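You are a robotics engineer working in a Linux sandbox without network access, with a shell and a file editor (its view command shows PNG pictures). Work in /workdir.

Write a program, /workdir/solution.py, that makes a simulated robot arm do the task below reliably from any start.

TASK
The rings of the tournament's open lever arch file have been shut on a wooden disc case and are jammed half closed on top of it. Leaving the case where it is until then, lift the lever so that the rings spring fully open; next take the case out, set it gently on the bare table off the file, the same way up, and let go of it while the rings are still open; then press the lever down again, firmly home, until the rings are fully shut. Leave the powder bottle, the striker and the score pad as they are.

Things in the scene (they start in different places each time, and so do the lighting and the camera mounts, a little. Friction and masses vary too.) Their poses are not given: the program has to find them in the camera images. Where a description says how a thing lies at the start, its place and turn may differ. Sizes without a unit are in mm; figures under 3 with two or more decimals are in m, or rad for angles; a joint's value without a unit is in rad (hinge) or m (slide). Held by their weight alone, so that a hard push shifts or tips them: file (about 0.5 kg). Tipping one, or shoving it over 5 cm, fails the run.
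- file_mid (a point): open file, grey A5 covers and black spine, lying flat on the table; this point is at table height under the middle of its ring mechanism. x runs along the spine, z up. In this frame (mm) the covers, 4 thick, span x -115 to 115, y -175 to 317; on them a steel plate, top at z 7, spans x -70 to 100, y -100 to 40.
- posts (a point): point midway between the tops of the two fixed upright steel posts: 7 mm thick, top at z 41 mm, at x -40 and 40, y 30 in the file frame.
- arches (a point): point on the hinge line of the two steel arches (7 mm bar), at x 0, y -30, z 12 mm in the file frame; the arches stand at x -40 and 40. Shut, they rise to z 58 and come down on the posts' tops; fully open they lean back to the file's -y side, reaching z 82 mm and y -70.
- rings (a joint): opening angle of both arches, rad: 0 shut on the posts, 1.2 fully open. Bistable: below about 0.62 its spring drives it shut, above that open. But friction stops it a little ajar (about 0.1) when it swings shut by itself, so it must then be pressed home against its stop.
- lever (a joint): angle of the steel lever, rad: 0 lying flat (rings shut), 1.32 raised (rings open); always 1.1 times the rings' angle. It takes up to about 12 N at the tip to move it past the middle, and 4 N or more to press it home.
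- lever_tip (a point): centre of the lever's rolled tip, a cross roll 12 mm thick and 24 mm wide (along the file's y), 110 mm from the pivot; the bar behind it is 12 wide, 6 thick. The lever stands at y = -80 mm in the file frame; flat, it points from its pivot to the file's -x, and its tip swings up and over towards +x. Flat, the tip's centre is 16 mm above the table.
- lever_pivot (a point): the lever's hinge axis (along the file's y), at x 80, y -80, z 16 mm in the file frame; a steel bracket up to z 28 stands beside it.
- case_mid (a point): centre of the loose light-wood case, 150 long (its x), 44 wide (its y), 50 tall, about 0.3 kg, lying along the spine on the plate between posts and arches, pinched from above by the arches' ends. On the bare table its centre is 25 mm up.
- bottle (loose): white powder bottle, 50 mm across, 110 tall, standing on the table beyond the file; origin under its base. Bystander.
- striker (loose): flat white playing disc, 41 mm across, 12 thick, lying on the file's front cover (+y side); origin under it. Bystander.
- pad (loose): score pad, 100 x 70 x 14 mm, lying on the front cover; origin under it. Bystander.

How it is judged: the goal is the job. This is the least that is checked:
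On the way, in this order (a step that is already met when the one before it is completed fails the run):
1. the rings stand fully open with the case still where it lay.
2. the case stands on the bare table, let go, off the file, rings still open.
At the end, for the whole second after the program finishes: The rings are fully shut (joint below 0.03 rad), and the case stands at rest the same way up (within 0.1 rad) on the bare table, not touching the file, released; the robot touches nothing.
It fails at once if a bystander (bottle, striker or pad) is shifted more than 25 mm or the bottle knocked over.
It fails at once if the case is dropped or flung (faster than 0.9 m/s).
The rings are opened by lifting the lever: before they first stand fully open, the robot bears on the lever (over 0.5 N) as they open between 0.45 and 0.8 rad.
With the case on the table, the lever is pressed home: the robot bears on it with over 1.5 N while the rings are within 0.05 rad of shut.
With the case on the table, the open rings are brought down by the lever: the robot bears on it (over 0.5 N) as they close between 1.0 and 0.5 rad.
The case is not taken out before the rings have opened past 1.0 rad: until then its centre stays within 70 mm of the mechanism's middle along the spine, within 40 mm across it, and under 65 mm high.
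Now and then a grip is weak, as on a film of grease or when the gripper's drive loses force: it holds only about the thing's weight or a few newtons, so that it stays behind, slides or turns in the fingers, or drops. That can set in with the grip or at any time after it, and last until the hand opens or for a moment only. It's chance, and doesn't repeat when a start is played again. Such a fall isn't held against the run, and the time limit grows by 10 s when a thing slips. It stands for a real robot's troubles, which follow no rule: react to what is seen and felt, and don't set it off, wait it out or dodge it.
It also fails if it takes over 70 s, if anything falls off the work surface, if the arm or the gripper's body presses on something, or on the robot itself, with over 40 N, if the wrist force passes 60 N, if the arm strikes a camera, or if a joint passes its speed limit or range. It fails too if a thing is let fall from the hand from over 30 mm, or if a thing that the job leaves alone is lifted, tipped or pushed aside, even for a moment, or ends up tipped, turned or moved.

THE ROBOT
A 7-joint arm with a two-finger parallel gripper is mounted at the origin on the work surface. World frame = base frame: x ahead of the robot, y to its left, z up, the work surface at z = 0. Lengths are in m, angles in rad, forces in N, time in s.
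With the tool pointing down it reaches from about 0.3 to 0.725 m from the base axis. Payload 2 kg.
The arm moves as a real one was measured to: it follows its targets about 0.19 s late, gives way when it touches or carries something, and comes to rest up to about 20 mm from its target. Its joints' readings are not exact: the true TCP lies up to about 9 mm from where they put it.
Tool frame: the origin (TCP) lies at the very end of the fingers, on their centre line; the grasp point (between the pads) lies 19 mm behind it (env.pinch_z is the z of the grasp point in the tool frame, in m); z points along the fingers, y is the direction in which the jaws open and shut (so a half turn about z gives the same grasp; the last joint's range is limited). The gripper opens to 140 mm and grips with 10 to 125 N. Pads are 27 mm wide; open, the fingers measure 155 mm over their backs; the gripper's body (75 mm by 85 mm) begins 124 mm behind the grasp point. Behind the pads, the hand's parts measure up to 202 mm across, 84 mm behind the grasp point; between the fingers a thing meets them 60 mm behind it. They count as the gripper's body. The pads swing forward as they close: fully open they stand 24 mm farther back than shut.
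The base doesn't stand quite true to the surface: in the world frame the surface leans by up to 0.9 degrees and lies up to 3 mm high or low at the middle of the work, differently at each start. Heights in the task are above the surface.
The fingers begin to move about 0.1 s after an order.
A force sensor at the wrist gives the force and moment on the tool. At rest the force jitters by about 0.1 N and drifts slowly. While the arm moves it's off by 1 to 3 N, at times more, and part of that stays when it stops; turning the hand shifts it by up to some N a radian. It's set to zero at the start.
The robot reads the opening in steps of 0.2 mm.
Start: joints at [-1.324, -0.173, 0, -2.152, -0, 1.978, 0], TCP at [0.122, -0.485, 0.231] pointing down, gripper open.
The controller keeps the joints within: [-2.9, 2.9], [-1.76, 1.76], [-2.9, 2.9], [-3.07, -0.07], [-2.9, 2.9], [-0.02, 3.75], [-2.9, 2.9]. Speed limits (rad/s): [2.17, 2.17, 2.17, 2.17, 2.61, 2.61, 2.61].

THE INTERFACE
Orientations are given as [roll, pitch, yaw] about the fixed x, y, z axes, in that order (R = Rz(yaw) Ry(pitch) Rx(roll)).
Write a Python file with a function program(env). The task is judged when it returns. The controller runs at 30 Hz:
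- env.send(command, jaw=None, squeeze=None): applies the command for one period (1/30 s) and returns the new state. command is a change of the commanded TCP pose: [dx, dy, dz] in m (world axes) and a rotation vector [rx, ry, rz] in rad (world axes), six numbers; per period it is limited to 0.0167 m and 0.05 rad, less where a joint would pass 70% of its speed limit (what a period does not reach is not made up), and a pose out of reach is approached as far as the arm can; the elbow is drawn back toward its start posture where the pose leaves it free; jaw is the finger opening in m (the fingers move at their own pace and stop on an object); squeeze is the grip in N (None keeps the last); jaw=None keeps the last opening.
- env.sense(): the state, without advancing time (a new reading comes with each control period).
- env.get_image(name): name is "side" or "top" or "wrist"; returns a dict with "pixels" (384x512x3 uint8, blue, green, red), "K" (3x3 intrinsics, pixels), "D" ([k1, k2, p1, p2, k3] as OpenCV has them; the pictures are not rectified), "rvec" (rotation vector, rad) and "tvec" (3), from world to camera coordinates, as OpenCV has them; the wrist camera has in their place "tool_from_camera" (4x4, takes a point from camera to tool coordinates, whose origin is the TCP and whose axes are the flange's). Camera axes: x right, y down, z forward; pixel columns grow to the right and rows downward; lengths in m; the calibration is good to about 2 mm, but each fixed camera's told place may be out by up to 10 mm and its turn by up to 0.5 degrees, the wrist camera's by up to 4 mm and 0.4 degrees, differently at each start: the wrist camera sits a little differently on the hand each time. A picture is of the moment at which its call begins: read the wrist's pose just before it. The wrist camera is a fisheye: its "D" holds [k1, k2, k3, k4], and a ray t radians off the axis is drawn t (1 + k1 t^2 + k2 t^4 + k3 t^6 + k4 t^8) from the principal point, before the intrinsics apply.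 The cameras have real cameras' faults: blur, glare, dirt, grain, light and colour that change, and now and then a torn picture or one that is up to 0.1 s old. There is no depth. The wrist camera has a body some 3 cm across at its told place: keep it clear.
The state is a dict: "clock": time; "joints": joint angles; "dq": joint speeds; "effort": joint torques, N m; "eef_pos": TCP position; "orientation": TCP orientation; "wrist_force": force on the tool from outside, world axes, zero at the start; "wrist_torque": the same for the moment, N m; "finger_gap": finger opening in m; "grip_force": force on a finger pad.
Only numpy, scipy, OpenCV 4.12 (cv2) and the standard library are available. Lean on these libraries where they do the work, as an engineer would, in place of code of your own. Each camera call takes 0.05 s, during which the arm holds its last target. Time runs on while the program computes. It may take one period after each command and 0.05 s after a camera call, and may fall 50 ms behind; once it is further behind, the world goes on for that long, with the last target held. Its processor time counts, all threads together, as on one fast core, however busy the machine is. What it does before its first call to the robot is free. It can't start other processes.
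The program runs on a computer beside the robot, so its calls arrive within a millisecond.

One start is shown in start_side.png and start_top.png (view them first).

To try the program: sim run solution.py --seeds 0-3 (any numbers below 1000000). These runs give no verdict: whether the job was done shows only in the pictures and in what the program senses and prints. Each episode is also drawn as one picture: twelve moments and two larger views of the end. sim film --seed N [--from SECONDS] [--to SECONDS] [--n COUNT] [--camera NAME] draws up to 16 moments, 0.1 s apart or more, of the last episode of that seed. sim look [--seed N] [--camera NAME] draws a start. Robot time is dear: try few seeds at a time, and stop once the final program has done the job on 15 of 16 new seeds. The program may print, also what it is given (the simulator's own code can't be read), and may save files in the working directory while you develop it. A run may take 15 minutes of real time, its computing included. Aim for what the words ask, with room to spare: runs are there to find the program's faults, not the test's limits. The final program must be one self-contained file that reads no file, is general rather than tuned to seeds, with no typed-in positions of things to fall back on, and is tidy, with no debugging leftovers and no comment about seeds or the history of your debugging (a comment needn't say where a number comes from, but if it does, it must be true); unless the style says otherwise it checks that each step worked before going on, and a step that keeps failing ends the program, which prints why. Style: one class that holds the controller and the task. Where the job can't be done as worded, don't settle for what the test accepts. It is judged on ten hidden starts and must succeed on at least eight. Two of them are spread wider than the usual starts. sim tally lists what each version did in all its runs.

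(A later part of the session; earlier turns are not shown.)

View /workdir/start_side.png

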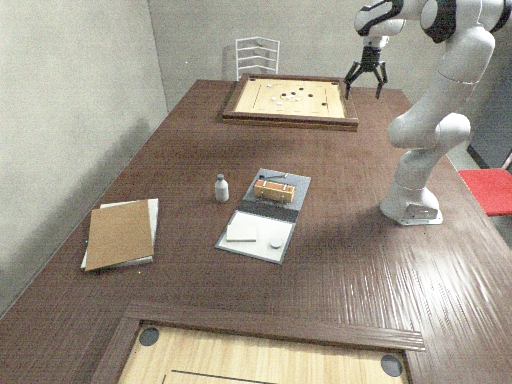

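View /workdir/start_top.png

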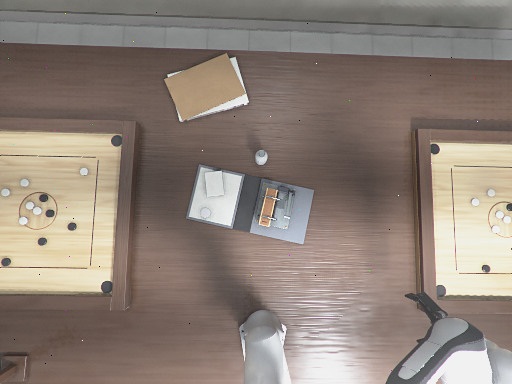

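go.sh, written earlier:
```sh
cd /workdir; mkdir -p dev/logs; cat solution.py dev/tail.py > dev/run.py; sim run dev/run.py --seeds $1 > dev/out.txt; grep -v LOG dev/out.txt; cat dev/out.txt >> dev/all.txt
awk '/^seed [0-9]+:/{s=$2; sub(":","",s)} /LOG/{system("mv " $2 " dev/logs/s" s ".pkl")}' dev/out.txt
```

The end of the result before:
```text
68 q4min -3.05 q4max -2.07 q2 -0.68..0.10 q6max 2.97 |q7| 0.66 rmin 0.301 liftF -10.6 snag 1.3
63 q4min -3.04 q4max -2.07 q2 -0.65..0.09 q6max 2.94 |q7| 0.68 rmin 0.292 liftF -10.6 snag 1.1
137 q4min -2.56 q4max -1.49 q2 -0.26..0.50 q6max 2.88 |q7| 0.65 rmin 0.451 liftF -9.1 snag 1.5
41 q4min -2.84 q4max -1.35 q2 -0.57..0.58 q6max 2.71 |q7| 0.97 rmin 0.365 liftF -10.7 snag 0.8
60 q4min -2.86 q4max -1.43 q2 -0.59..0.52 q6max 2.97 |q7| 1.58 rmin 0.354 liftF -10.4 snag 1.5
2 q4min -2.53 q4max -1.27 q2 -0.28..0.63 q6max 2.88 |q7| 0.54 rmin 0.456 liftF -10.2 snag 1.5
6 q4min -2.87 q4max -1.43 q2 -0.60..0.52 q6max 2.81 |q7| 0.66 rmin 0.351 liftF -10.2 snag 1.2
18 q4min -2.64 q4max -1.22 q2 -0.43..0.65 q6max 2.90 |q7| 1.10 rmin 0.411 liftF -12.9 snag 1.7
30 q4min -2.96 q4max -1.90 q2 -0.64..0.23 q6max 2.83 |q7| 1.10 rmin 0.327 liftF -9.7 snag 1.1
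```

```bash
cd /workdir; cat > dev/q.py <<'E'
from lib import *
for sd in (63,68):
    t,log,views,ev=load(sd)
    for l in log[::9]:
        s=l[0]
        if s['joints'][3]<-2.88: print(sd,round(s['clock'],1),'r %.3f z %.3f'%(np.hypot(*s['eef_pos'][:2]),s['eef_pos'][2]),s['joints'])
E
python3 dev/q.py
```

View /workdir/dev/m.png

```text
63 24.1 r 0.312 z 0.048 [ 0.41 -0.48  0.08 -2.96  0.03  2.46  0.1 ]
63 24.4 r 0.310 z 0.047 [ 0.41 -0.5   0.08 -2.98  0.03  2.48  0.1 ]
63 24.7 r 0.309 z 0.046 [ 0.41 -0.5   0.05 -2.98  0.03  2.48  0.1 ]
63 25.0 r 0.301 z 0.044 [ 0.35 -0.52 -0.02 -3.01 -0.02  2.48  0.02]
63 25.3 r 0.295 z 0.046 [ 0.27 -0.57 -0.09 -3.04 -0.08  2.48 -0.08]
63 25.6 r 0.292 z 0.047 [ 0.18 -0.59 -0.15 -3.04 -0.14  2.46 -0.18]
63 25.9 r 0.292 z 0.045 [ 0.1  -0.59 -0.22 -3.04 -0.2   2.46 -0.27]
63 26.2 r 0.301 z 0.050 [ 0.03 -0.59 -0.29 -3.02 -0.25  2.46 -0.37]
63 26.5 r 0.313 z 0.051 [-0.03 -0.55 -0.36 -2.98 -0.29  2.46 -0.46]
63 26.8 r 0.329 z 0.051 [-0.06 -0.48 -0.43 -2.92 -0.31  2.46 -0.55]
63 28.6 r 0.349 z 0.025 [-0.13 -0.32 -0.43 -2.88 -0.27  2.59 -0.67]
63 28.9 r 0.350 z 0.022 [-0.14 -0.31 -0.42 -2.88 -0.27  2.6  -0.67]
63 29.2 r 0.350 z 0.022 [-0.15 -0.31 -0.41 -2.89 -0.26  2.6  -0.67]
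63 29.5 r 0.352 z 0.024 [-0.17 -0.31 -0.39 -2.89 -0.26  2.6  -0.67]
68 23.5 r 0.321 z 0.045 [ 0.09 -0.46  0.07 -2.95  0.01  2.5   0.05]
68 23.8 r 0.313 z 0.044 [ 0.09 -0.5   0.06 -3.    0.02  2.52  0.05]
68 24.1 r 0.314 z 0.044 [ 0.09 -0.5   0.05 -3.    0.02  2.52  0.05]
68 24.4 r 0.308 z 0.040 [ 0.06 -0.5  -0.01 -3.01 -0.01  2.52 -0.01]
68 24.7 r 0.303 z 0.041 [-0.03 -0.54 -0.08 -3.03 -0.07  2.52 -0.12]
68 25.0 r 0.301 z 0.042 [-0.11 -0.56 -0.15 -3.05 -0.13  2.52 -0.21]
68 25.3 r 0.301 z 0.041 [-0.19 -0.56 -0.22 -3.05 -0.19  2.52 -0.31]
68 25.6 r 0.309 z 0.045 [-0.26 -0.56 -0.29 -3.03 -0.24  2.52 -0.41]
68 25.9 r 0.321 z 0.046 [-0.32 -0.52 -0.36 -2.98 -0.27  2.52 -0.5 ]
68 26.2 r 0.337 z 0.046 [-0.35 -0.45 -0.43 -2.92 -0.29  2.52 -0.59]
68 26.5 r 0.345 z 0.045 [-0.37 -0.42 -0.45 -2.89 -0.29  2.52 -0.64]
68 26.8 r 0.345 z 0.044 [-0.37 -0.41 -0.45 -2.89 -0.29  2.52 -0.64]
68 27.1 r 0.349 z 0.040 [-0.38 -0.39 -0.44 -2.89 -0.29  2.54 -0.64]
68 27.4 r 0.348 z 0.030 [-0.38 -0.35 -0.44 -2.9  -0.29  2.58 -0.64]
68 27.7 r 0.347 z 0.023 [-0.38 -0.33 -0.44 -2.91 -0.29  2.61 -0.65]
68 28.0 r 0.348 z 0.018 [-0.38 -0.31 -0.44 -2.91 -0.27  2.64 -0.66]
68 28.3 r 0.348 z 0.018 [-0.38 -0.31 -0.43 -2.91 -0.27  2.64 -0.66]
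68 28.6 r 0.349 z 0.018 [-0.38 -0.31 -0.43 -2.91 -0.27  2.64 -0.66]
68 28.9 r 0.349 z 0.036 [-0.4  -0.37 -0.41 -2.9  -0.27  2.57 -0.66]
```

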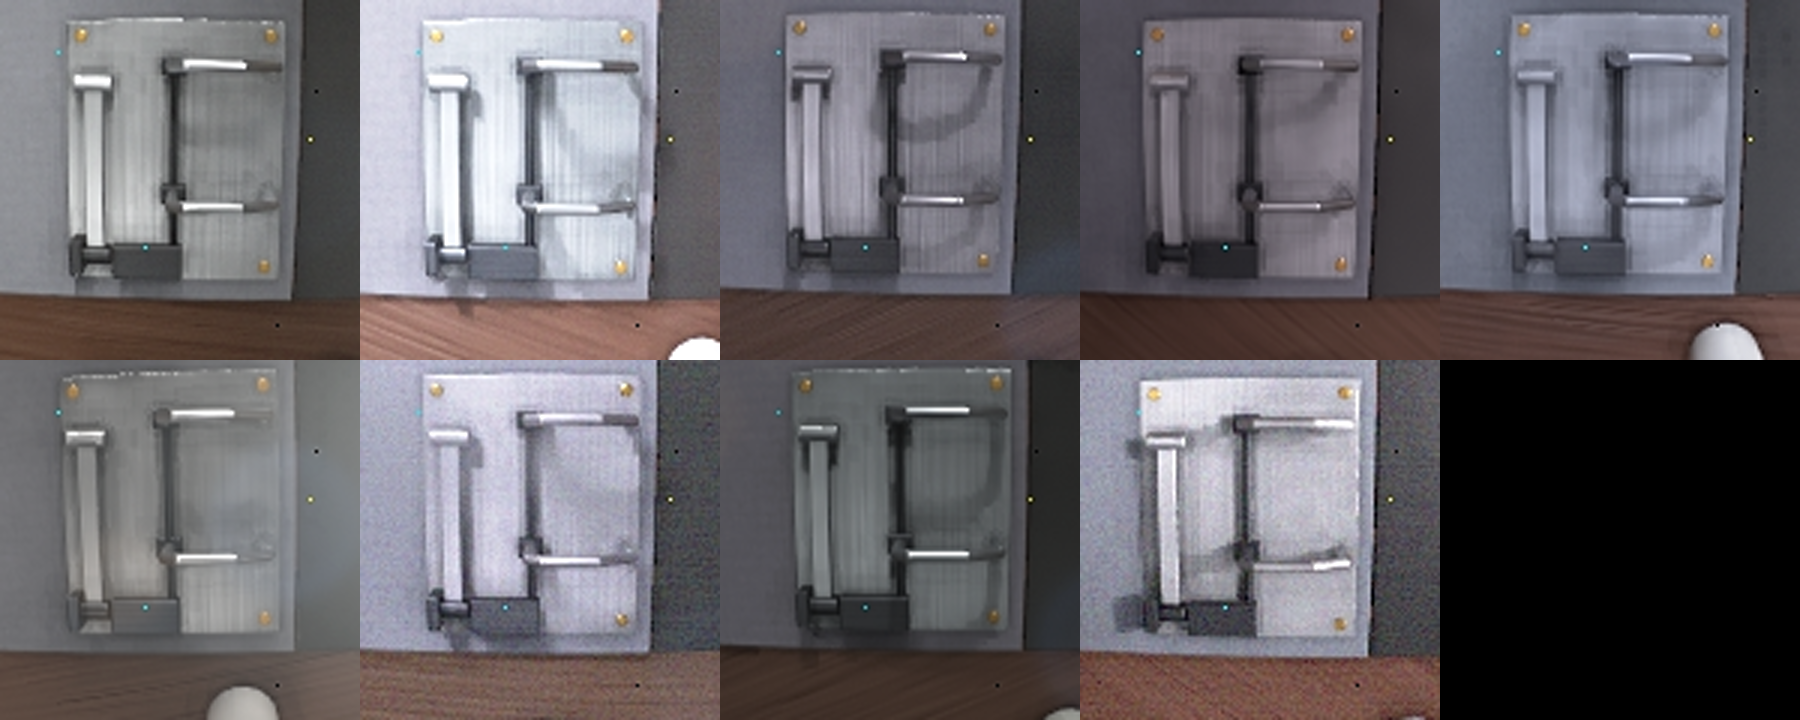

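```bash
cd /workdir; PYTHONPATH=dev python3 - <<'E'
from ed import *
rep("RING_X, POST_Y, POST_Z = 0.040, 0.030, 0.041","RING_X, POST_Y, POST_Z, OPEN_ARCH_Z = 0.040, 0.030, 0.041, 0.082")
rep("FORCE_LIMIT = 35.0\n","FORCE_LIMIT = 35.0\nEASY_REACH = (0.34, 0.69)\n")
between("    def choose_spot","    def grip_case",'''    def plan_route(self):
        """Waypoints (x, y, height of the base, yaw) for the case, from a lift to just above the table.

        The usual way is over the posts and then low along the spine towards the robot. If that would
        fold the arm too tightly, the case goes over the open arches and past the lever instead.
        """
        x, y, _ = self.case[:3, 3]
        yaw = self.yaw_of(self.case)
        low, over_posts, over_arches = np.array([PLATE_Z, POST_Z, OPEN_ARCH_Z]) + 0.018
        past_rings_x, past_lever_x, spine_y, past_plate_y = -0.14, -0.05, max(y, 0.08), -0.125
        before_x = COVER_X[0] - CASE_SIZE[0] / 2 - 0.035
        beside_y = COVER_Y[0] - CASE_SIZE[1] / 2 - 0.045
        spots = [(before_x, spot_y, low, 0) for spot_y in np.arange(-0.22, 0.09, 0.03)]
        spots.append((past_rings_x, beside_y, low, 0))
        if x < past_rings_x + 0.01:
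            routes = [[(x, y, low, yaw), spot] for spot in spots]
        elif y < past_plate_y:
            routes = [[(x, y, low, yaw), (past_lever_x, beside_y, low, 0)]]
        else:
            lift = (x, y - 0.002, over_posts, yaw)
            turn = [(x, spine_y, over_posts, 0)] if abs(yaw) > 0.2 else []
            routes = [[lift, (x, spine_y, over_posts, yaw), *turn, (past_rings_x, 0.08, low, 0), spot]
                      for spot in spots]
            routes.append([lift, (x, y, over_arches, yaw), (past_lever_x, y, over_arches, 0),
                           (past_lever_x, past_plate_y, over_arches, 0), (past_lever_x, beside_y, low, 0)])

        def cost(route):
            points = self.split(np.array(route)[:, :3], 0.01)[:, 1]
            radii = np.hypot(*self.transform(self.file, points)[:, :2].T)
            strain = np.abs(radii - np.clip(radii, *EASY_REACH)).max()
            return 0.01 * len(points) + 5 * points[:, 2].max() + 50 * strain

        return min(routes, key=cost)

''')
between("    def carry_case","        place, held = self.hand_xyz",'''    def carry_case(self):
        """One try at taking the case to the table. If it slips or snags, it is set down early.

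        Returns the place (x, y) at which it was let go, and whether it was held until then.
        """
        offset = self.choose_grip()
        route = [self.hand_at([x, y, base + GRIP_HEIGHT], yaw) @ self.pose([offset, 0, 0])
                 for x, y, base, yaw in self.plan_route()]
        empty, free_trim = self.grip_case(offset)

        def lost():
            return abs(self.gap - CASE_SIZE[1] + MM) > 0.004

        def lift():
            """Lift the case, and check by its weight and its picture that it came along."""
            in_hand = np.linalg.inv(self.tcp) @ self.file @ self.case
            before = self.held_case_height(in_hand)
            self.excess_force = lambda: (self.force() - empty) * [1, 1, 0]
            self.move(route[0], 0.07, lost)
            self.excess_force = None
            self.settle(0.003, 0.6)
            self.rest()
            return (not lost() and (empty - self.force(4))[2] > 1.0 and self.state["grip_force"] > 20
                    and abs(self.held_case_height(in_hand) - before) < 0.011)

        def travel():
            """Follow the route. A case that snags on the rings is taken back to where it came from."""
            steady = self.force(4)

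            def snagged():
                return lost() or np.linalg.norm((self.force(8) - steady)[:2]) > 3.2

            for index, goal in enumerate(route[1:]):
                turning = abs(self.change(self.ref, goal)[5]) > 0.2     # which shifts the force reading
                if self.move(goal, 0.13 if index else 0.09, lost if turning else snagged):
                    x, y, _ = self.hand_xyz
                    if not lost() and x > -0.12 and -0.1 < y < POST_Y + 0.02:
                        for earlier in route[index::-1]:
                            self.move(earlier, 0.07, lost)
                        self.settle()
                    return
                if turning:
                    self.rest()
                    steady = self.force(4)
            self.settle(0.004, 0.5)

        if not lost() and lift():
            travel()
        if not lost():
            self.move_to_height(0.0, 0.025, lambda: lost() or self.force()[2] > empty[2] + 2.5)
''')
save()
E
cat > dev/fault.py <<'E'

_send=_Env.send
def _fs(s,d,jaw=None,squeeze=None):
    t=s.task
    if not hasattr(s,'n'): s.n={22:0,50:0};s.prev=None;s.weak=False
    grip=jaw==0 and squeeze in s.n
    if grip and not s.prev: s.n[squeeze]+=1
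    s.prev=grip
    if not grip: s.weak=False
    elif not s.weak and FAULT(squeeze,s.n[squeeze],t.hand_xyz): s.weak=True;print(round(t.state['clock'],1),'INJECT',squeeze)
    if s.weak: jaw=.0455 if squeeze==50 else .0255
    return _send(s,d,jaw,squeeze)
_Env.send=_fs
E
cp dev/tail.py dev/tail0.py
cat dev/tail0.py dev/fault.py > dev/tail.py; echo "FAULT=lambda q,n,p:(q==22 and n==1 and p[2]>.048) or (q==50 and n==1 and p[2]>.045)" >> dev/tail.py; bash dev/go.sh 8
cat dev/tail0.py dev/fault.py > dev/tail.py; echo "FAULT=lambda q,n,p:(q==22 and n==2 and p[0]<.045) or (q==50 and n==1 and p[0]<-.04)" >> dev/tail.py; bash dev/go.sh 91
cp dev/tail0.py dev/tail.py
```

```text
seed 8: ran (67.2 s, 0.22 s of it while the program computed)
  peaks (forces smoothed over 0.04 s; joint_speed as a share of its limit): {'wrist_N': 18.72, 'joint_speed': 0.53}
  printed:
      3.1 cam 7 [-1.5 -1.   0. ]
      5.0 file [454.1  58.2   3.6] [-0.8 -0.2  7.7] case [ 7.9  0.6 32. ] -0.3 open False [1.0, ('m', 0.7), 0.94, 0.94]
    10.5 INJECT 22
     13.2 release [ 54.9 -79.7 104.1]
     15.2 file [452.3  56.1   3.7] [-0.7 -0.5  7.9] case [ 8.1  1.8 32. ] -0.3 open False [1.0, ('m', 0.71), 0.94, 0.94]
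     23.5 release [ 50.5 -82.  105. ]
     25.5 file [449.7  53.4   3.3] [-0.6 -0.6  8. ] case [ 8.3  2.2 32. ] -0.3 open True [1.0, ('m', 0.78), 0.94, 0.94]
     29.5 heldz 9.0 F [0.7 0.4 1.9] 1.0
    30.4 INJECT 50
     32.8   stopped at [10.5  0.3 55. ] [ 0.3 -0.1  4.2] 45.6
     33.1 release [10.9  0.5 54.8]
     35.1 file [449.6  53.8   3.3] [-0.7 -0.4  8. ] case [ 9.1  0.4 32. ] 1.2 open True [1.0, ('m', 0.78), 0.94, 0.97]
    The case is still on the file.
     39.2 heldz 8.1 F [0.3 1.9 2.2] 1.0
     40.8 heldz 7.7 F [ 1.   0.1 -2.6] 1.0
     46.8   stopped at [ -49.4 -242.6   14. ] [0.7 1.2 3.6] 42.5
     47.2 release [ -49.1 -244.5   14. ]
     50.9 file [449.5  53.4   3.4] [-0.7 -0.3  8. ] case [ -49.5 -241.1   32. ] -0.7 open True [1.0, ('m', 0.8), 0.97, 0.95]
     58.5 release [-30.2 -78.1  23.5]
     62.5   stopped at [-29.2 -79.5  20.2] [-4.5  0.6 12.7] -0.0
     62.7 press [-29.3 -79.5  20.2] [-4.2  0.7 12.3]
     65.7 file [449.7  53.2   3.4] [-0.7 -0.4  8.1] case [ -49.5 -241.1   32. ] -0.7 open False [1.0]
    Done: the case is on the table and the rings are shut.
seed 8 drawn, picture: /workdir/pics/film_14_8.png
1 run
seed 91: stopped at 70.00 s: out of time (70.0 s, 0.16 s of it while the program computed)
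  peaks (forces smoothed over 0.04 s; joint_speed as a share of its limit): {'wrist_N': 17.88, 'joint_speed': 0.59}
  printed:
      3.5 cam 7 [1.  1.5 0. ]
      5.3 file [524.9 128.8   1.9] [-1.4 -0.6  6.5] case [ 7.2  2.1 32. ] 0.7 open False [1.0, ('m', 0.83), 0.94, 0.94]
     13.3 release [ 50.4 -84.  104.6]
     15.4 file [522.7 124.8   1.6] [-1.3 -0.6  6.6] case [ 7.2  2.4 32. ] 0.7 open True [1.0, ('m', 0.9), 0.94, 0.94]
     19.3 heldz 8.0 F [-0.3  0.   1.9] 1.0
     20.9 heldz 7.0 F [-0.4 -0.1 -3. ] 1.0
    23.0 INJECT 50
     24.1   stopped at [-138.4   80.9   52. ] [ 3.9 -1.  14.8] 45.6
     24.1   stopped at [-140.2   81.2   51.9] [ 4.5 -0.8 15.3] 45.6
     24.5 release [-141.8   82.    52.7]
     27.2 file [522.6 125.    1.9] [-1.4 -0.8  6.6] case [-121.2   72.5   25.1] -3.1 open True [0.96, ('m', 0.79), 0.38, 0.62]
    The case is still on the file.
     32.0 heldz 12.7 F [-0.8 -0.1  1.1] 1.0
     33.8 heldz 12.7 F [-0.3 -0.2 -3.2] 1.0
     37.5   stopped at [-225.4   82.3   15.9] [-0.7 -0.3  3.1] 42.7
     37.9 release [-225.4   82.2   15.8]
     41.8 file [522.6 125.    2.1] [-1.4 -0.8  6.6] case [-225.1   74.5   25.2] -1.3 open True [1.0, ('m', 0.83), 0.45, 0.7]
    46.5 INJECT 22
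     49.4 release [-24.1 -82.1  23.6]
     54.8 press [-27.3 -80.1   4.6] [-3.2  0.2  9.6]
     58.2 file [522.7 124.8   2. ] [-1.4 -0.8  6.6] case [-225.1   74.5   25.2] -1.3 open True [1.0]
    The lever is not home yet.
     66.0 release [-26.2 -76.4  23. ]
seed 91 drawn, picture: /workdir/pics/film_15_91.png
1 run
```

```bash
cd /workdir; PYTHONPATH=dev python3 - <<'E'
from ed import *
rep("                return lost() or np.linalg.norm((self.force(8) - steady)[:2]) > 3.2\n","""                dragging = np.linalg.norm((self.force(8) - steady)[:2]) > 3.2
                return lost() or dragging or self.force()[2] > empty[2] + 1.5
""")
rep("""            self.survey(place, floor=0.0 if place[0] < COVER_X[0] else PLATE_Z)
""","""            over_file = place[0] > COVER_X[0] and place[1] > COVER_Y[0]
            self.survey(place, floor=PLATE_Z if over_file else 0.0)
""")
rep("""            if not self.rings_open:
                self.open_rings()
            elif held and self.case_off_file():
                return
            print("The case is still on the file." if held else "The fingers did not hold the case by its sides.")
""","""            if not self.rings_open:
                print("The rings have fallen shut.")
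                self.open_rings()
            elif not held:
                print("The fingers did not hold the case by its sides.")
            elif not self.case_off_file():
                print("The case is still on the file.")
            else:
                return
""")
rep("""            if self.rings_open:
                return
""","""            if self.rings_open:
                return
            print("The rings are not open yet.")
""")
save()
E
python3 dev/st.py 8; cat solution.py; awk 'length>120' solution.py
```

```text
8 q4min -2.90 q4max -2.08 q2 -0.55..0.09 q6max 2.98 |q7| 0.56 rmin 0.373 liftF -9.8 snag 1.9
"""Open a lever arch file, move the disc case from it to the table, and shut the rings.

Poses are 4x4 matrices. Lengths are in metres; the file's geometry is in the file frame.
"""
from collections import deque
from itertools import product
from types import SimpleNamespace

import cv2
import numpy as np
from scipy.optimize import least_squares
from scipy.spatial.transform import Rotation

MM = 1e-3
DT = 1 / 30

# File
COVER_X, COVER_Y, COVER_Z = (-0.115, 0.115), (-0.175, 0.317), 0.004
SPINE_Y = (0.0505, 0.121)
PLATE_Z = 0.007
RING_X, POST_Y, POST_Z, OPEN_ARCH_Z = 0.040, 0.030, 0.041, 0.082
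HINGE_YZ = np.array([-30, 12]) * MM
ARCH_YZ = np.array([[-30, 20], [-30, 41], [-15, 53], [15, 53], [30, 41]]) * MM
PIVOT = np.array([80, -80, 16]) * MM
LEVER_LENGTH, BAR_WIDTH, ROLL_WIDTH, ROLL_RADIUS = 0.110, 0.012, 0.024, 0.006
LEVER_AJAR, LEVER_JAMMED, LEVER_MIDDLE, LEVER_OPEN = 0.15, 0.36, 0.68, 1.32
LEVER_PER_RING = 1.1

# Case
CASE_SIZE = np.array([150, 44, 50]) * MM
CASE_CORNERS = np.array(list(product((-0.5, 0.5), repeat=3))) * CASE_SIZE
GRIP_HEIGHT = 0.016     # of the fingertips above the case's base

# Hand
PAD_WIDTH, PAD_THICKNESS = 0.027, 0.0075
POINT_DOWN = np.diag([1.0, -1.0, -1.0, 1.0])
# Half the open hand's outline as the wrist camera sees it, cast on the tool's plane z = 0.
HAND_SHADOW = np.array([[86, 0], [86, 45], [42, 88], [20, 73], [-14, 73], [-14, 92], [6, 145], [24, 196],
                        [150, 340], [260, 440]]) * MM

# Arm servo
LAG_PERIODS = 7
GAIN_P, GAIN_I = 0.5, 4.0
COMPLIANCE = 1.2 * MM   # per newton, where the hand yields
FORCE_LIMIT = 35.0
EASY_REACH = (0.34, 0.69)

VIEWPOINT = (0.03, -0.02, 0.16)     # TCP in the file frame
ATTEMPTS = 4


class LeverArchTask:
    """Perception, arm control and the steps of the job. Failures raise RuntimeError."""

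    def __init__(self, env):
        cv2.setNumThreads(1)
        self.env = env
        self.state = env.sense()
        self.ref = self.tcp                 # where the TCP should be
        self.command = self.tcp             # the arm's target, which includes the servo's correction
        self.trail = deque([self.ref], maxlen=LAG_PERIODS + 1)
        self.trim = np.zeros(6)
        self.excess_force = None            # if set, a function giving the force to yield to
        self.forces = deque([self.state["wrist_force"]], maxlen=15)
        self.jaw = self.squeeze = None
        self.camera_shift = np.zeros(3)     # correction of the wrist camera's place on the hand
        self.file = None                    # pose of the file in the world
        self.case = None                    # pose of the case in the file frame
        self.rings_open = False

    # ------------------------------------------------------------------ geometry

    @staticmethod
    def pose(xyz, yaw=0.0):
        c, s = np.cos(yaw), np.sin(yaw)
        return np.array([[c, -s, 0, xyz[0]], [s, c, 0, xyz[1]], [0, 0, 1, xyz[2]], [0, 0, 0, 1]])

    @staticmethod
    def yaw_of(pose):
        return np.arctan2(pose[1, 0], pose[0, 0])

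    @staticmethod
    def transform(pose, points):
        return np.asarray(points) @ pose[:3, :3].T + pose[:3, 3]

    @staticmethod
    def shifted(pose, change):
        """The pose moved by [dx, dy, dz, rotation vector], turning about its own origin."""
        moved = pose.copy()
        moved[:3, 3] += change[:3]
        moved[:3, :3] = Rotation.from_rotvec(change[3:]).as_matrix() @ pose[:3, :3]
        return moved

    @staticmethod
    def change(start, end):
        """The inverse of shifted(): what takes start to end."""
        turn = Rotation.from_matrix(end[:3, :3] @ start[:3, :3].T)
        return np.r_[end[:3, 3] - start[:3, 3], turn.as_rotvec()]

    @staticmethod
    def roll_centre(angle):
        return PIVOT + LEVER_LENGTH * np.array([-np.cos(angle), 0, np.sin(angle)])

    def hand_at(self, xyz, yaw=0.0, pitch=0.0):
        """World pose of the hand pointing down with its TCP at a place in the file frame."""
        return self.file @ self.shifted(self.pose(xyz, yaw), [0, 0, 0, 0, pitch, 0]) @ POINT_DOWN

    @property
    def hand_xyz(self):
        """The TCP's place in the file frame."""
        return self.transform(np.linalg.inv(self.file), self.state["eef_pos"])

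    # ------------------------------------------------------------------ arm and hand

    @property
    def tcp(self):
        pose = self.pose(self.state["eef_pos"])
        pose[:3, :3] = Rotation.from_euler("xyz", self.state["orientation"]).as_matrix()
        return pose

    @property
    def gap(self):
        return self.state["finger_gap"]

    def force(self, periods=3):
        return np.mean(list(self.forces)[-periods:], axis=0)

    def send(self, delta):
        self.command = self.shifted(self.command, delta)
        self.state = self.env.send(delta, jaw=self.jaw, squeeze=self.squeeze)
        self.forces.append(self.state["wrist_force"])

    def servo(self, ref):
        """One period of PI control on the reference, delayed by the arm's lag."""
        self.ref = ref
        self.trail.append(ref)
        error = self.change(self.tcp, self.trail[0])
        if self.excess_force:
            error[:3] += COMPLIANCE * self.excess_force()
        speed = np.linalg.norm(ref[:3, 3] - self.trail[0][:3, 3]) / (LAG_PERIODS * DT)
        bound = np.repeat([0.035, 0.1], 3)
        self.trim = np.clip(self.trim + GAIN_I * DT * error / (1 + (speed / 0.08) ** 2), -bound, bound)
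        delta = self.change(self.command, self.shifted(ref, self.trim + GAIN_P * error))
        self.send(delta / max(1, np.linalg.norm(delta[:3]) / 0.016, np.linalg.norm(delta[3:]) / 0.045))

    def halt(self):
        """Make the present pose the reference."""
        self.ref = self.tcp
        self.trail.extend([self.ref] * self.trail.maxlen)

    def follow(self, path, seconds, until=None, ramp=0.3):
        """Track path(0..1) with a trapezoidal speed. Returns True if until() stopped it."""
        count = max(2, round((seconds + ramp) / DT))
        times = (np.arange(count) + 0.5) * DT
        speeds = np.minimum(ramp, np.minimum(times, times[::-1]))
        for share in np.cumsum(speeds) / speeds.sum():
            self.servo(path(share))
            if until and until():
                self.halt()
                return True
            if np.linalg.norm(self.force()) > FORCE_LIMIT:
                self.halt()
                raise RuntimeError("the hand ran into something")
        return False

    def move(self, goal, speed=0.25, until=None):
        """Move in a straight line. Returns True if until() stopped it."""
        start = self.ref
        way = self.change(start, goal)
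        seconds = max(np.linalg.norm(way[:3]) / speed, np.linalg.norm(way[3:]) / 1.1)
        return self.follow(lambda share: self.shifted(start, share * way), seconds, until, 0.2 + speed)

    def move_to_height(self, z, speed=0.15, until=None):
        """Move straight up or down to a height above the table."""
        now = (np.linalg.inv(self.file) @ self.ref)[2, 3]
        return self.move(self.pose((z - now) * self.file[:3, 2]) @ self.ref, speed, until)

    def settle(self, tolerance=1.5 * MM, timeout=1.2):
        """Servo until the TCP stays on the reference."""
        good = 0
        for _ in range(round(timeout / DT)):
            self.servo(self.ref)
            good = good + 1 if np.linalg.norm(self.change(self.tcp, self.ref)[:3]) < tolerance else 0
            if good >= 3:
                break

    def rest(self, periods=4):
        """Hold the target until the arm has been still for some periods."""
        still = 0
        for _ in range(periods + 30):
            self.send(np.zeros(6))
            still = still + 1 if np.abs(self.state["dq"]).max() < 0.015 else 0
            if still >= periods:
                break

    def set_jaw(self, opening, squeeze=None):
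        """Order an opening and wait until the fingers reach it or stop on something."""
        self.jaw, self.squeeze = opening, squeeze
        gaps = deque(maxlen=7)
        for _ in range(60):
            self.send(np.zeros(6))
            gaps.append(self.gap)
            if abs(self.gap - opening) < MM or (len(gaps) == gaps.maxlen and np.ptp(gaps) < 0.5 * MM):
                break

    def release(self, opening, free_trim):
        """Take the strain off the arm, by going back to its unloaded trim, and open the fingers."""
        self.excess_force, self.trim = None, free_trim
        self.halt()
        for _ in range(5):
            self.servo(self.ref)
        self.set_jaw(opening)
        self.halt()

    def pushed_up(self, newtons):
        """A stop condition: the upward force on the hand has grown by so much from now."""
        before = self.force(6)[2]
        return lambda: self.force()[2] - before > newtons

    # ------------------------------------------------------------------ pictures

    def look(self, camera, frames=3):
        """A calibrated Lab picture. The median of several frames removes tears and grain."""
        tcp = self.tcp
        shots = [self.env.get_image(camera) for _ in range(frames)]
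        shot = shots[0]
        pixels = np.sort([s["pixels"] for s in shots], axis=0)[frames // 2]
        lab = cv2.cvtColor(pixels, cv2.COLOR_BGR2Lab).astype(np.float32)
        view = SimpleNamespace(lab=cv2.GaussianBlur(lab, (0, 0), 0.7), K=shot["K"], D=shot["D"], tcp=tcp,
                               fisheye=camera == "wrist", clear=np.ones(lab.shape[:2], np.float32))
        view.wood = view.lab[..., 2] - view.lab[..., 1]         # yellow less red: high on the case only
        view.grey = -view.lab[..., 1] - view.lab[..., 2] / 2    # low on the brown table
        if view.fisheye:
            view.from_world = np.linalg.inv(tcp @ self.pose(self.camera_shift) @ shot["tool_from_camera"])
            self.mask_hand(view)
        else:
            view.from_world = self.shifted(np.eye(4), np.r_[shot["tvec"], shot["rvec"]])
        return view

    def mask_hand(self, view):
        """Mark the pixels that the open hand hides."""
        outline = np.vstack([HAND_SHADOW, HAND_SHADOW[::-1] * [1, -1]])
        pixels = self.project(view, view.tcp, np.insert(outline, 2, 0, axis=1))
        cv2.fillPoly(view.clear, [np.int32(pixels.round())], 0)
        view.clear[round(pixels[:, 1].max()) - 15:] = 0

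    def project(self, view, frame, points):
        """Pixels of points given in a frame."""
        rays = self.transform(view.from_world @ frame, points).reshape(1, -1, 3)
        if view.fisheye:
            pixels = cv2.fisheye.distortPoints(rays[..., :2] / rays[..., 2:], view.K, view.D)
        else:
            pixels = cv2.projectPoints(rays, np.zeros(3), np.zeros(3), view.K, view.D)[0]
        return pixels.reshape(np.shape(points)[:-1] + (2,))

    @staticmethod
    def sample(image, pixels):
        grid = np.float32(pixels).reshape(-1, pixels.shape[-2], 2)
        values = cv2.remap(image, grid, None, cv2.INTER_LINEAR, borderMode=cv2.BORDER_REPLICATE)
        return values.reshape(pixels.shape[:-1] + image.shape[2:])

    @staticmethod
    def edge_points(edges, count):
        """Points along each (start, end) edge: edges x count x 3."""
        edges = np.asarray(edges)
        shares = ((np.arange(count) + 0.5) / count)[:, None]
        return edges[..., :1, :] * (1 - shares) + edges[..., 1:, :] * shares

    @staticmethod
    def split(corners, length):
        """The line through the corners, cut into edges of about this length."""
        pieces = []
        for start, end in zip(corners, corners[1:]):
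            cuts = np.linspace(start, end, max(1, round(np.linalg.norm(end - start) / length)) + 1)
            pieces.extend(zip(cuts, cuts[1:]))
        return np.array(pieces)

    def project_edges(self, view, frame, edges):
        """Pixels along each edge, and the edge's unit normal, which points out of a clockwise outline."""
        pixels = self.project(view, frame, self.edge_points(edges, 7))
        along = pixels[..., -1:, :] - pixels[..., :1, :]
        return pixels, along[..., ::-1] * [1, -1] / (np.linalg.norm(along, axis=-1, keepdims=True) + 1e-9)

    def step_across(self, image, pixels, normals):
        """Mean difference between the inner and the outer side of each edge."""
        return (self.sample(image, pixels - normals) - self.sample(image, pixels + normals)).mean(axis=pixels.ndim - 2)

    def fit_edges(self, view, image, pose, edges, reaches, spread):
        """Refine a pose so that the edges of an outline enclose a region where the image is high.

        reaches are the search distances (pixels) of the successive passes, spread the expected
        error of the given pose. Returns the pose and the share of visible edges that fit.
        """
        change = np.zeros(6)
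        middles = edges.mean(axis=1)
        for reach in reaches:
            pixels, normals = self.project_edges(view, self.shifted(pose, change), edges)
            offsets = np.arange(-reach, reach + 0.1, 0.25)
            scan = pixels + offsets[:, None, None, None] * normals
            strength = cv2.GaussianBlur(self.step_across(image, scan, normals), (1, 7), 0)
            visible = self.sample(view.clear, scan).min(axis=(0, 2)) > 0.5
            used = visible & (strength.max(axis=0) > 1)
            if used.sum() < 0.4 * len(edges):
                return pose, 0.0
            normal = normals[used, 0]
            found = pixels[used, 3] + offsets[strength.argmax(axis=0)[used], None] * normal

            def misfit(scaled):
                model = self.project(view, self.shifted(pose, scaled * spread), middles[used])
                return np.r_[((model - found) * normal).sum(axis=1), 0.3 * scaled]

            fit = least_squares(misfit, change / spread, loss="cauchy", f_scale=0.25 * reach, max_nfev=10)
            change = fit.x * spread
        return self.shifted(pose, change), (np.abs(fit.fun[:-6]) < 1).sum() / visible.sum()

    def match(self, view, frame, xs, ys, yaws, radius, layers):
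        """Best pose in a plane for a flat pattern, by correlation with the rectified picture.

        layers pairs each picture channel with a function of (x, y) that draws the pattern in it.
        """
        cell = xs[1] - xs[0]
        half = round(radius / cell)
        grid = np.stack(np.meshgrid(xs, ys, [0.0], indexing="ij"), axis=-1)[:, :, 0]
        pixels = self.project(view, frame, grid)
        flats = [self.sample(channel, pixels) for channel, _ in layers]
        u, v = np.mgrid[-half:half + 1, -half:half + 1] * cell
        best_score, best_pose = -np.inf, None
        for yaw in yaws:
            x, y = np.cos(yaw) * u + np.sin(yaw) * v, np.cos(yaw) * v - np.sin(yaw) * u
            scores = sum(cv2.matchTemplate(flat, np.float32(draw(x, y)), cv2.TM_CCOEFF_NORMED)
                         for flat, (_, draw) in zip(flats, layers)) / len(layers)
            _, score, _, (j, i) = cv2.minMaxLoc(scores)
< truncated lines 334-415 >
...t(CASE_CORNERS[np.r_[hull, hull[0]]], 0.012)

    def find_case(self, view, near, floor):
        """Fit the case's outline, looking around a place (x, y) on a floor of this height."""
        def inside(x, y):
            return (np.abs(x) < CASE_SIZE[0] / 2) & (np.abs(y) < CASE_SIZE[1] / 2)

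        span = np.arange(-0.22, 0.22, 0.004)
        lid = self.file @ self.pose([near[0], near[1], floor + CASE_SIZE[2]])
        wood = np.where(view.clear > 0, view.wood, np.median(view.wood[::8, ::8]))
        pose, score = self.match(view, lid, span, span, np.radians(np.arange(-90, 90, 5)), 0.088, [(wood, inside)])
        pose = pose @ self.pose([0, 0, -CASE_SIZE[2] / 2])
        for reaches in ((8,), (4, 2.5)):
            pose, share = self.fit_edges(view, view.wood, pose, self.case_outline(view, pose), reaches,
                                         np.array([0.01, 0.01, 1e-5, 1e-5, 1e-5, 0.1]))
        found = score > 0.6 or (score > 0.35 and share > 0.5)
        if found:
            self.case = np.linalg.inv(self.file) @ pose
        return found

    def held_case_height(self, in_hand):
        """Height above the TCP of the visible half of the held case. Sliding or turning changes it."""
        view = self.look("wrist")
        pose = view.tcp @ in_hand
        outline = self.case_outline(view, pose)
        ahead = self.transform(in_hand, outline)[..., 0].max(axis=1) < -0.015
        pose, _ = self.fit_edges(view, view.wood, pose, outline[ahead], (6, 2.5),
                                 np.array([0.005, 0.005, 0.02, 1e-5, 1e-5, 0.05]))
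        return -(np.linalg.inv(view.tcp) @ pose)[2, 3]

    def survey(self, case_near=None, floor=PLATE_Z):
        """Rise, go above the rings and update the file, the rings and (if told where to look) the case."""
        if self.hand_xyz[2] < 0.14:
            self.move_to_height(VIEWPOINT[2], 0.2)
        self.jaw = 0.14
        for aside in ((0, 0, 0), (0, 0.03, 0.04), (-0.02, -0.03, 0.02), (-0.02, 0, 0.07)):
            self.move(self.hand_at(np.add(VIEWPOINT, aside)))
            self.set_jaw(0.14)
            self.rest()
            view = self.look("wrist")
            if self.refine_file(view) and (case_near is None or self.find_case(view, case_near, floor)):
                self.rings_open = self.sees_rings_open(view)
                return
        raise RuntimeError("the wrist camera cannot make out the file or the case")

    def approach(self):
        """Find the file and go there, calibrating the wrist camera on the way."""
        self.jaw, self.squeeze = 0.0, 20
        self.send(np.zeros(6))
        if not any(self.find_file(self.look("top")) for _ in range(ATTEMPTS)):
            raise RuntimeError("the top camera does not show the file")
        views, times = [], [-np.inf]

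        def photograph_fingers():
            if len(views) < 7 and self.gap < MM and self.state["clock"] > times[-1] + 0.2:
                views.append(self.look("wrist", frames=1))
                times.append(self.state["clock"])

        self.move(self.hand_at(np.add(VIEWPOINT, [0, 0, 0.01])), 0.33, photograph_fingers)
        if views:
            self.calibrate_camera(views)
        self.survey(case_near=(0, POST_Y))

    # ------------------------------------------------------------------ the lever

    def swing_lever(self, start, end, pitches):
        """Pinch the lever's roll by its ends, lead it along its arc and let go.

        The hand's pitch goes from pitches[0] to pitches[1] while the lever works against its spring,
        which keeps the pads' friction from adding to the load. The hand yields sideways and along the
        lever, so that the force on the file stays nearly vertical and does not slide it.
        Returns whether the roll stayed in the fingers.
        """
        depth = 0.015   # of the roll between the pads
        angle = start

        def hand():
            pitch = np.interp((angle - start) / (LEVER_MIDDLE - start), [0, 1.1], pitches)
            return self.hand_at(self.roll_centre(angle), pitch=pitch) @ self.pose([0, 0, depth])

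        def lever():
            """Radius, angle and world axes (outward, sideways, opening) of the pinched point."""
            x, _, z = self.transform(np.linalg.inv(self.file) @ self.tcp, [0, 0, -depth]) - PIVOT
            now = np.arctan2(z, -x)
            c, s = np.cos(now), np.sin(now)
            return np.hypot(x, z), now, np.array([[-c, 0, s], [0, 1, 0], [s, 0, c]]) @ self.file[:3, :3].T

        def excess_force():
            _, now, axes = lever()
            outward, sideways, opening = axes @ (self.force() - free_force)
            least = np.interp(now, [0.6, 1.2], [-4, 12 if end < start else 3])
            return np.array([outward - np.clip(opening * np.tan(min(now, 1.3)), least, 14), sideways, 0]) @ axes

        def slipped():
            return abs(self.gap - ROLL_WIDTH) > 0.005 or abs(lever()[0] - LEVER_LENGTH) > 0.013

        def at_open_stop():
            _, now, axes = lever()
            return end > start and now > LEVER_OPEN - 0.1 and axes[2] @ (self.force() - free_force) < -4

        def path(share):
            nonlocal angle
            angle = start + share * (end - start)
            return hand()

        self.jaw = ROLL_WIDTH + 0.022
        grip = hand()
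        if start > LEVER_MIDDLE:
            self.move(self.pose([0, 0, 0.045]) @ grip, 0.15)
        else:
            self.move(self.hand_at([*self.roll_centre(start)[:2], 0.11], pitch=pitches[0]))
            self.move(self.pose([0, 0, 0.035]) @ grip, 0.1)
        self.settle(0.002)
        if self.move(grip, 0.05, self.pushed_up(4)):
            self.move_to_height(self.hand_xyz[2] + 0.002)
        self.settle()
        free_force, free_trim = self.force(), self.trim
        self.set_jaw(0.0, 22)
        if not slipped():
            self.excess_force = excess_force
            if end < start:
                self.follow(lambda _: grip, 0.4, slipped)
            self.follow(path, abs(end - start) / 0.4, lambda: slipped() or at_open_stop())
            self.follow(lambda _: self.ref, 0.1, lambda: slipped() or at_open_stop())
        held = not slipped()
        if not held:
            print("The lever's roll slipped from its place in the fingers.")
        self.release(ROLL_WIDTH + 0.020, free_trim)
        return held

    def open_rings(self):
        for _ in range(ATTEMPTS):
            start = LEVER_JAMMED if self.case_in_rings() else LEVER_AJAR
            turn = 1.25 * (LEVER_MIDDLE - start)
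            self.swing_lever(start, LEVER_OPEN, (-0.3, turn - 0.3))
            self.survey(case_near=self.case[:2, 3])
            if self.rings_open:
                return
            print("The rings are not open yet.")
        raise RuntimeError("the rings do not open")

    def press_home(self):
        """Press on the roll with the shut fingertips. True if it stopped firmly at its flat height."""
        top = self.roll_centre(0.0) + [0, 0, ROLL_RADIUS]
        self.move(self.hand_at(top + [0.002, 0, 0.042]), 0.1)
        self.settle(0.002)
        self.set_jaw(0.0, 60)
        pressed = self.move_to_height(top[2] - 0.025, 0.025, self.pushed_up(10))
        self.rest(8)
        home = pressed and -0.011 < self.hand_xyz[2] - top[2] < 0.006
        self.move_to_height(top[2] + 0.02, 0.05)
        return home

    def shut_rings(self):
        for _ in range(ATTEMPTS):
            lowered = not self.rings_open or self.swing_lever(LEVER_OPEN, 0.22, (0.0, 0.0))
            home = lowered and self.press_home()
            self.survey()
            if home and not self.rings_open:
                return
            print("The lever is not home yet.")
        raise RuntimeError("the rings do not shut")

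    # ------------------------------------------------------------------ the case

    def case_in_rings(self):
        x, y, _ = self.case[:3, 3]
        return abs(x) < 0.1 and abs(y) < 0.015 and abs(self.yaw_of(self.case)) < 0.25

    def case_off_file(self):
        x, y, _ = self.transform(self.case, CASE_CORNERS).T
        return x.max() < COVER_X[0] - 0.008 or y.max() < COVER_Y[0] - 0.008

    def choose_grip(self):
        """The offset along the case, nearest its middle, at which the fingers clear posts and arches."""
        steel = [(x, y, 0) for x in (-RING_X, RING_X) for y in (POST_Y, -0.035, -0.05, -0.065)]
        along, across, _ = self.transform(np.linalg.inv(self.case), steel).T

        def cost(offset):
            room = np.maximum(np.abs(along - offset) - PAD_WIDTH / 2, np.abs(across) - 0.045).min()
            return abs(offset) + 10 * max(0, 0.014 - room)

        return min(np.arange(-40, 41, 2) * MM, key=cost)

    def plan_route(self):
        """Waypoints (x, y, height of the base, yaw) for the case, from a lift to just above the table.

        The usual way is over the posts and then low along the spine towards the robot. If that would
        fold the arm too tightly, the case goes over the open arches and past the lever instead.
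        """
        x, y, _ = self.case[:3, 3]
        yaw = self.yaw_of(self.case)
        low, over_posts, over_arches = np.array([PLATE_Z, POST_Z, OPEN_ARCH_Z]) + 0.018
        past_rings_x, past_lever_x, spine_y, past_plate_y = -0.14, -0.05, max(y, 0.08), -0.125
        before_x = COVER_X[0] - CASE_SIZE[0] / 2 - 0.035
        beside_y = COVER_Y[0] - CASE_SIZE[1] / 2 - 0.045
        spots = [(before_x, spot_y, low, 0) for spot_y in np.arange(-0.22, 0.09, 0.03)]
        spots.append((past_rings_x, beside_y, low, 0))
        if x < past_rings_x + 0.01:
            routes = [[(x, y, low, yaw), spot] for spot in spots]
        elif y < past_plate_y:
            routes = [[(x, y, low, yaw), (past_lever_x, beside_y, low, 0)]]
        else:
            lift = (x, y - 0.002, over_posts, yaw)
            turn = [(x, spine_y, over_posts, 0)] if abs(yaw) > 0.2 else []
            routes = [[lift, (x, spine_y, over_posts, yaw), *turn, (past_rings_x, 0.08, low, 0), spot]
                      for spot in spots]
            routes.append([lift, (x, y, over_arches, yaw), (past_lever_x, y, over_arches, 0),
                           (past_lever_x, past_plate_y, over_arches, 0), (past_lever_x, beside_y, low, 0)])

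        def cost(route):
            points = self.split(np.array(route)[:, :3], 0.01)[:, 1]
            radii = np.hypot(*self.transform(self.file, points)[:, :2].T)
            strain = np.abs(radii - np.clip(radii, *EASY_REACH)).max()
            return 0.01 * len(points) + 5 * points[:, 2].max() + 50 * strain

        return min(routes, key=cost)

    def grip_case(self, offset):
        """Close the fingers on the case. Returns the wrist force and the trim of the empty hand."""
        x, y, z = self.transform(self.case, [offset, 0, GRIP_HEIGHT - CASE_SIZE[2] / 2])
        yaw = self.yaw_of(self.case)
        self.jaw = CASE_SIZE[1] + 0.026
        self.move(self.hand_at([x, y, VIEWPOINT[2] - 0.01], yaw))
        self.set_jaw(self.jaw)
        self.move_to_height(0.09)
        self.settle(0.003)
        if self.move_to_height(z, 0.08, self.pushed_up(6)):
            self.move_to_height(self.hand_xyz[2] + 0.004)
        self.settle()
        self.rest()
        unloaded = self.force(4), self.trim
        self.set_jaw(0.0, 50)
        return unloaded

    def carry_case(self):
        """One try at taking the case to the table. If it slips or snags, it is set down early.

        Returns the place (x, y) at which it was let go, and whether it was held until then.
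        """
        offset = self.choose_grip()
        route = [self.hand_at([x, y, base + GRIP_HEIGHT], yaw) @ self.pose([offset, 0, 0])
                 for x, y, base, yaw in self.plan_route()]
        empty, free_trim = self.grip_case(offset)

        def lost():
            return abs(self.gap - CASE_SIZE[1] + MM) > 0.004

        def lift():
            """Lift the case, and check by its weight and its picture that it came along."""
            in_hand = np.linalg.inv(self.tcp) @ self.file @ self.case
            before = self.held_case_height(in_hand)
            self.excess_force = lambda: (self.force() - empty) * [1, 1, 0]
            self.move(route[0], 0.07, lost)
            self.excess_force = None
            self.settle(0.003, 0.6)
            self.rest()
            return (not lost() and (empty - self.force(4))[2] > 1.0 and self.state["grip_force"] > 20
                    and abs(self.held_case_height(in_hand) - before) < 0.011)

        def travel():
            """Follow the route. A case that snags on the rings is taken back to where it came from."""
            steady = self.force(4)

            def snagged():
                dragging = np.linalg.norm((self.force(8) - steady)[:2]) > 3.2
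                return lost() or dragging or self.force()[2] > empty[2] + 1.5

            for index, goal in enumerate(route[1:]):
                turning = abs(self.change(self.ref, goal)[5]) > 0.2     # which shifts the force reading
                if self.move(goal, 0.13 if index else 0.09, lost if turning else snagged):
                    x, y, _ = self.hand_xyz
                    if not lost() and x > -0.12 and -0.1 < y < POST_Y + 0.02:
                        for earlier in route[index::-1]:
                            self.move(earlier, 0.07, lost)
                        self.settle()
                    return
                if turning:
                    self.rest()
                    steady = self.force(4)
            self.settle(0.004, 0.5)

        if not lost() and lift():
            travel()
        if not lost():
            self.move_to_height(0.0, 0.025, lambda: lost() or self.force()[2] > empty[2] + 2.5)
        place, held = self.hand_xyz[:2], not lost()
        self.release(CASE_SIZE[1] + 0.026, free_trim)
        return place, held

    def move_case(self):
        for _ in range(ATTEMPTS):
            place, held = self.carry_case()
            over_file = place[0] > COVER_X[0] and place[1] > COVER_Y[0]
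            self.survey(place, floor=PLATE_Z if over_file else 0.0)
            if not self.rings_open:
                print("The rings have fallen shut.")
                self.open_rings()
            elif not held:
                print("The fingers did not hold the case by its sides.")
            elif not self.case_off_file():
                print("The case is still on the file.")
            else:
                return
        raise RuntimeError("the case could not be stood on the table")

    # ------------------------------------------------------------------ the job

    def run(self):
        try:
            self.approach()
            self.open_rings()
            self.move_case()
            self.shut_rings()
            print("Done: the case is on the table and the rings are shut.")
        except RuntimeError as failure:
            print(f"Stopped: {failure}.")


def program(env):
    LeverArchTask(env).run()
```

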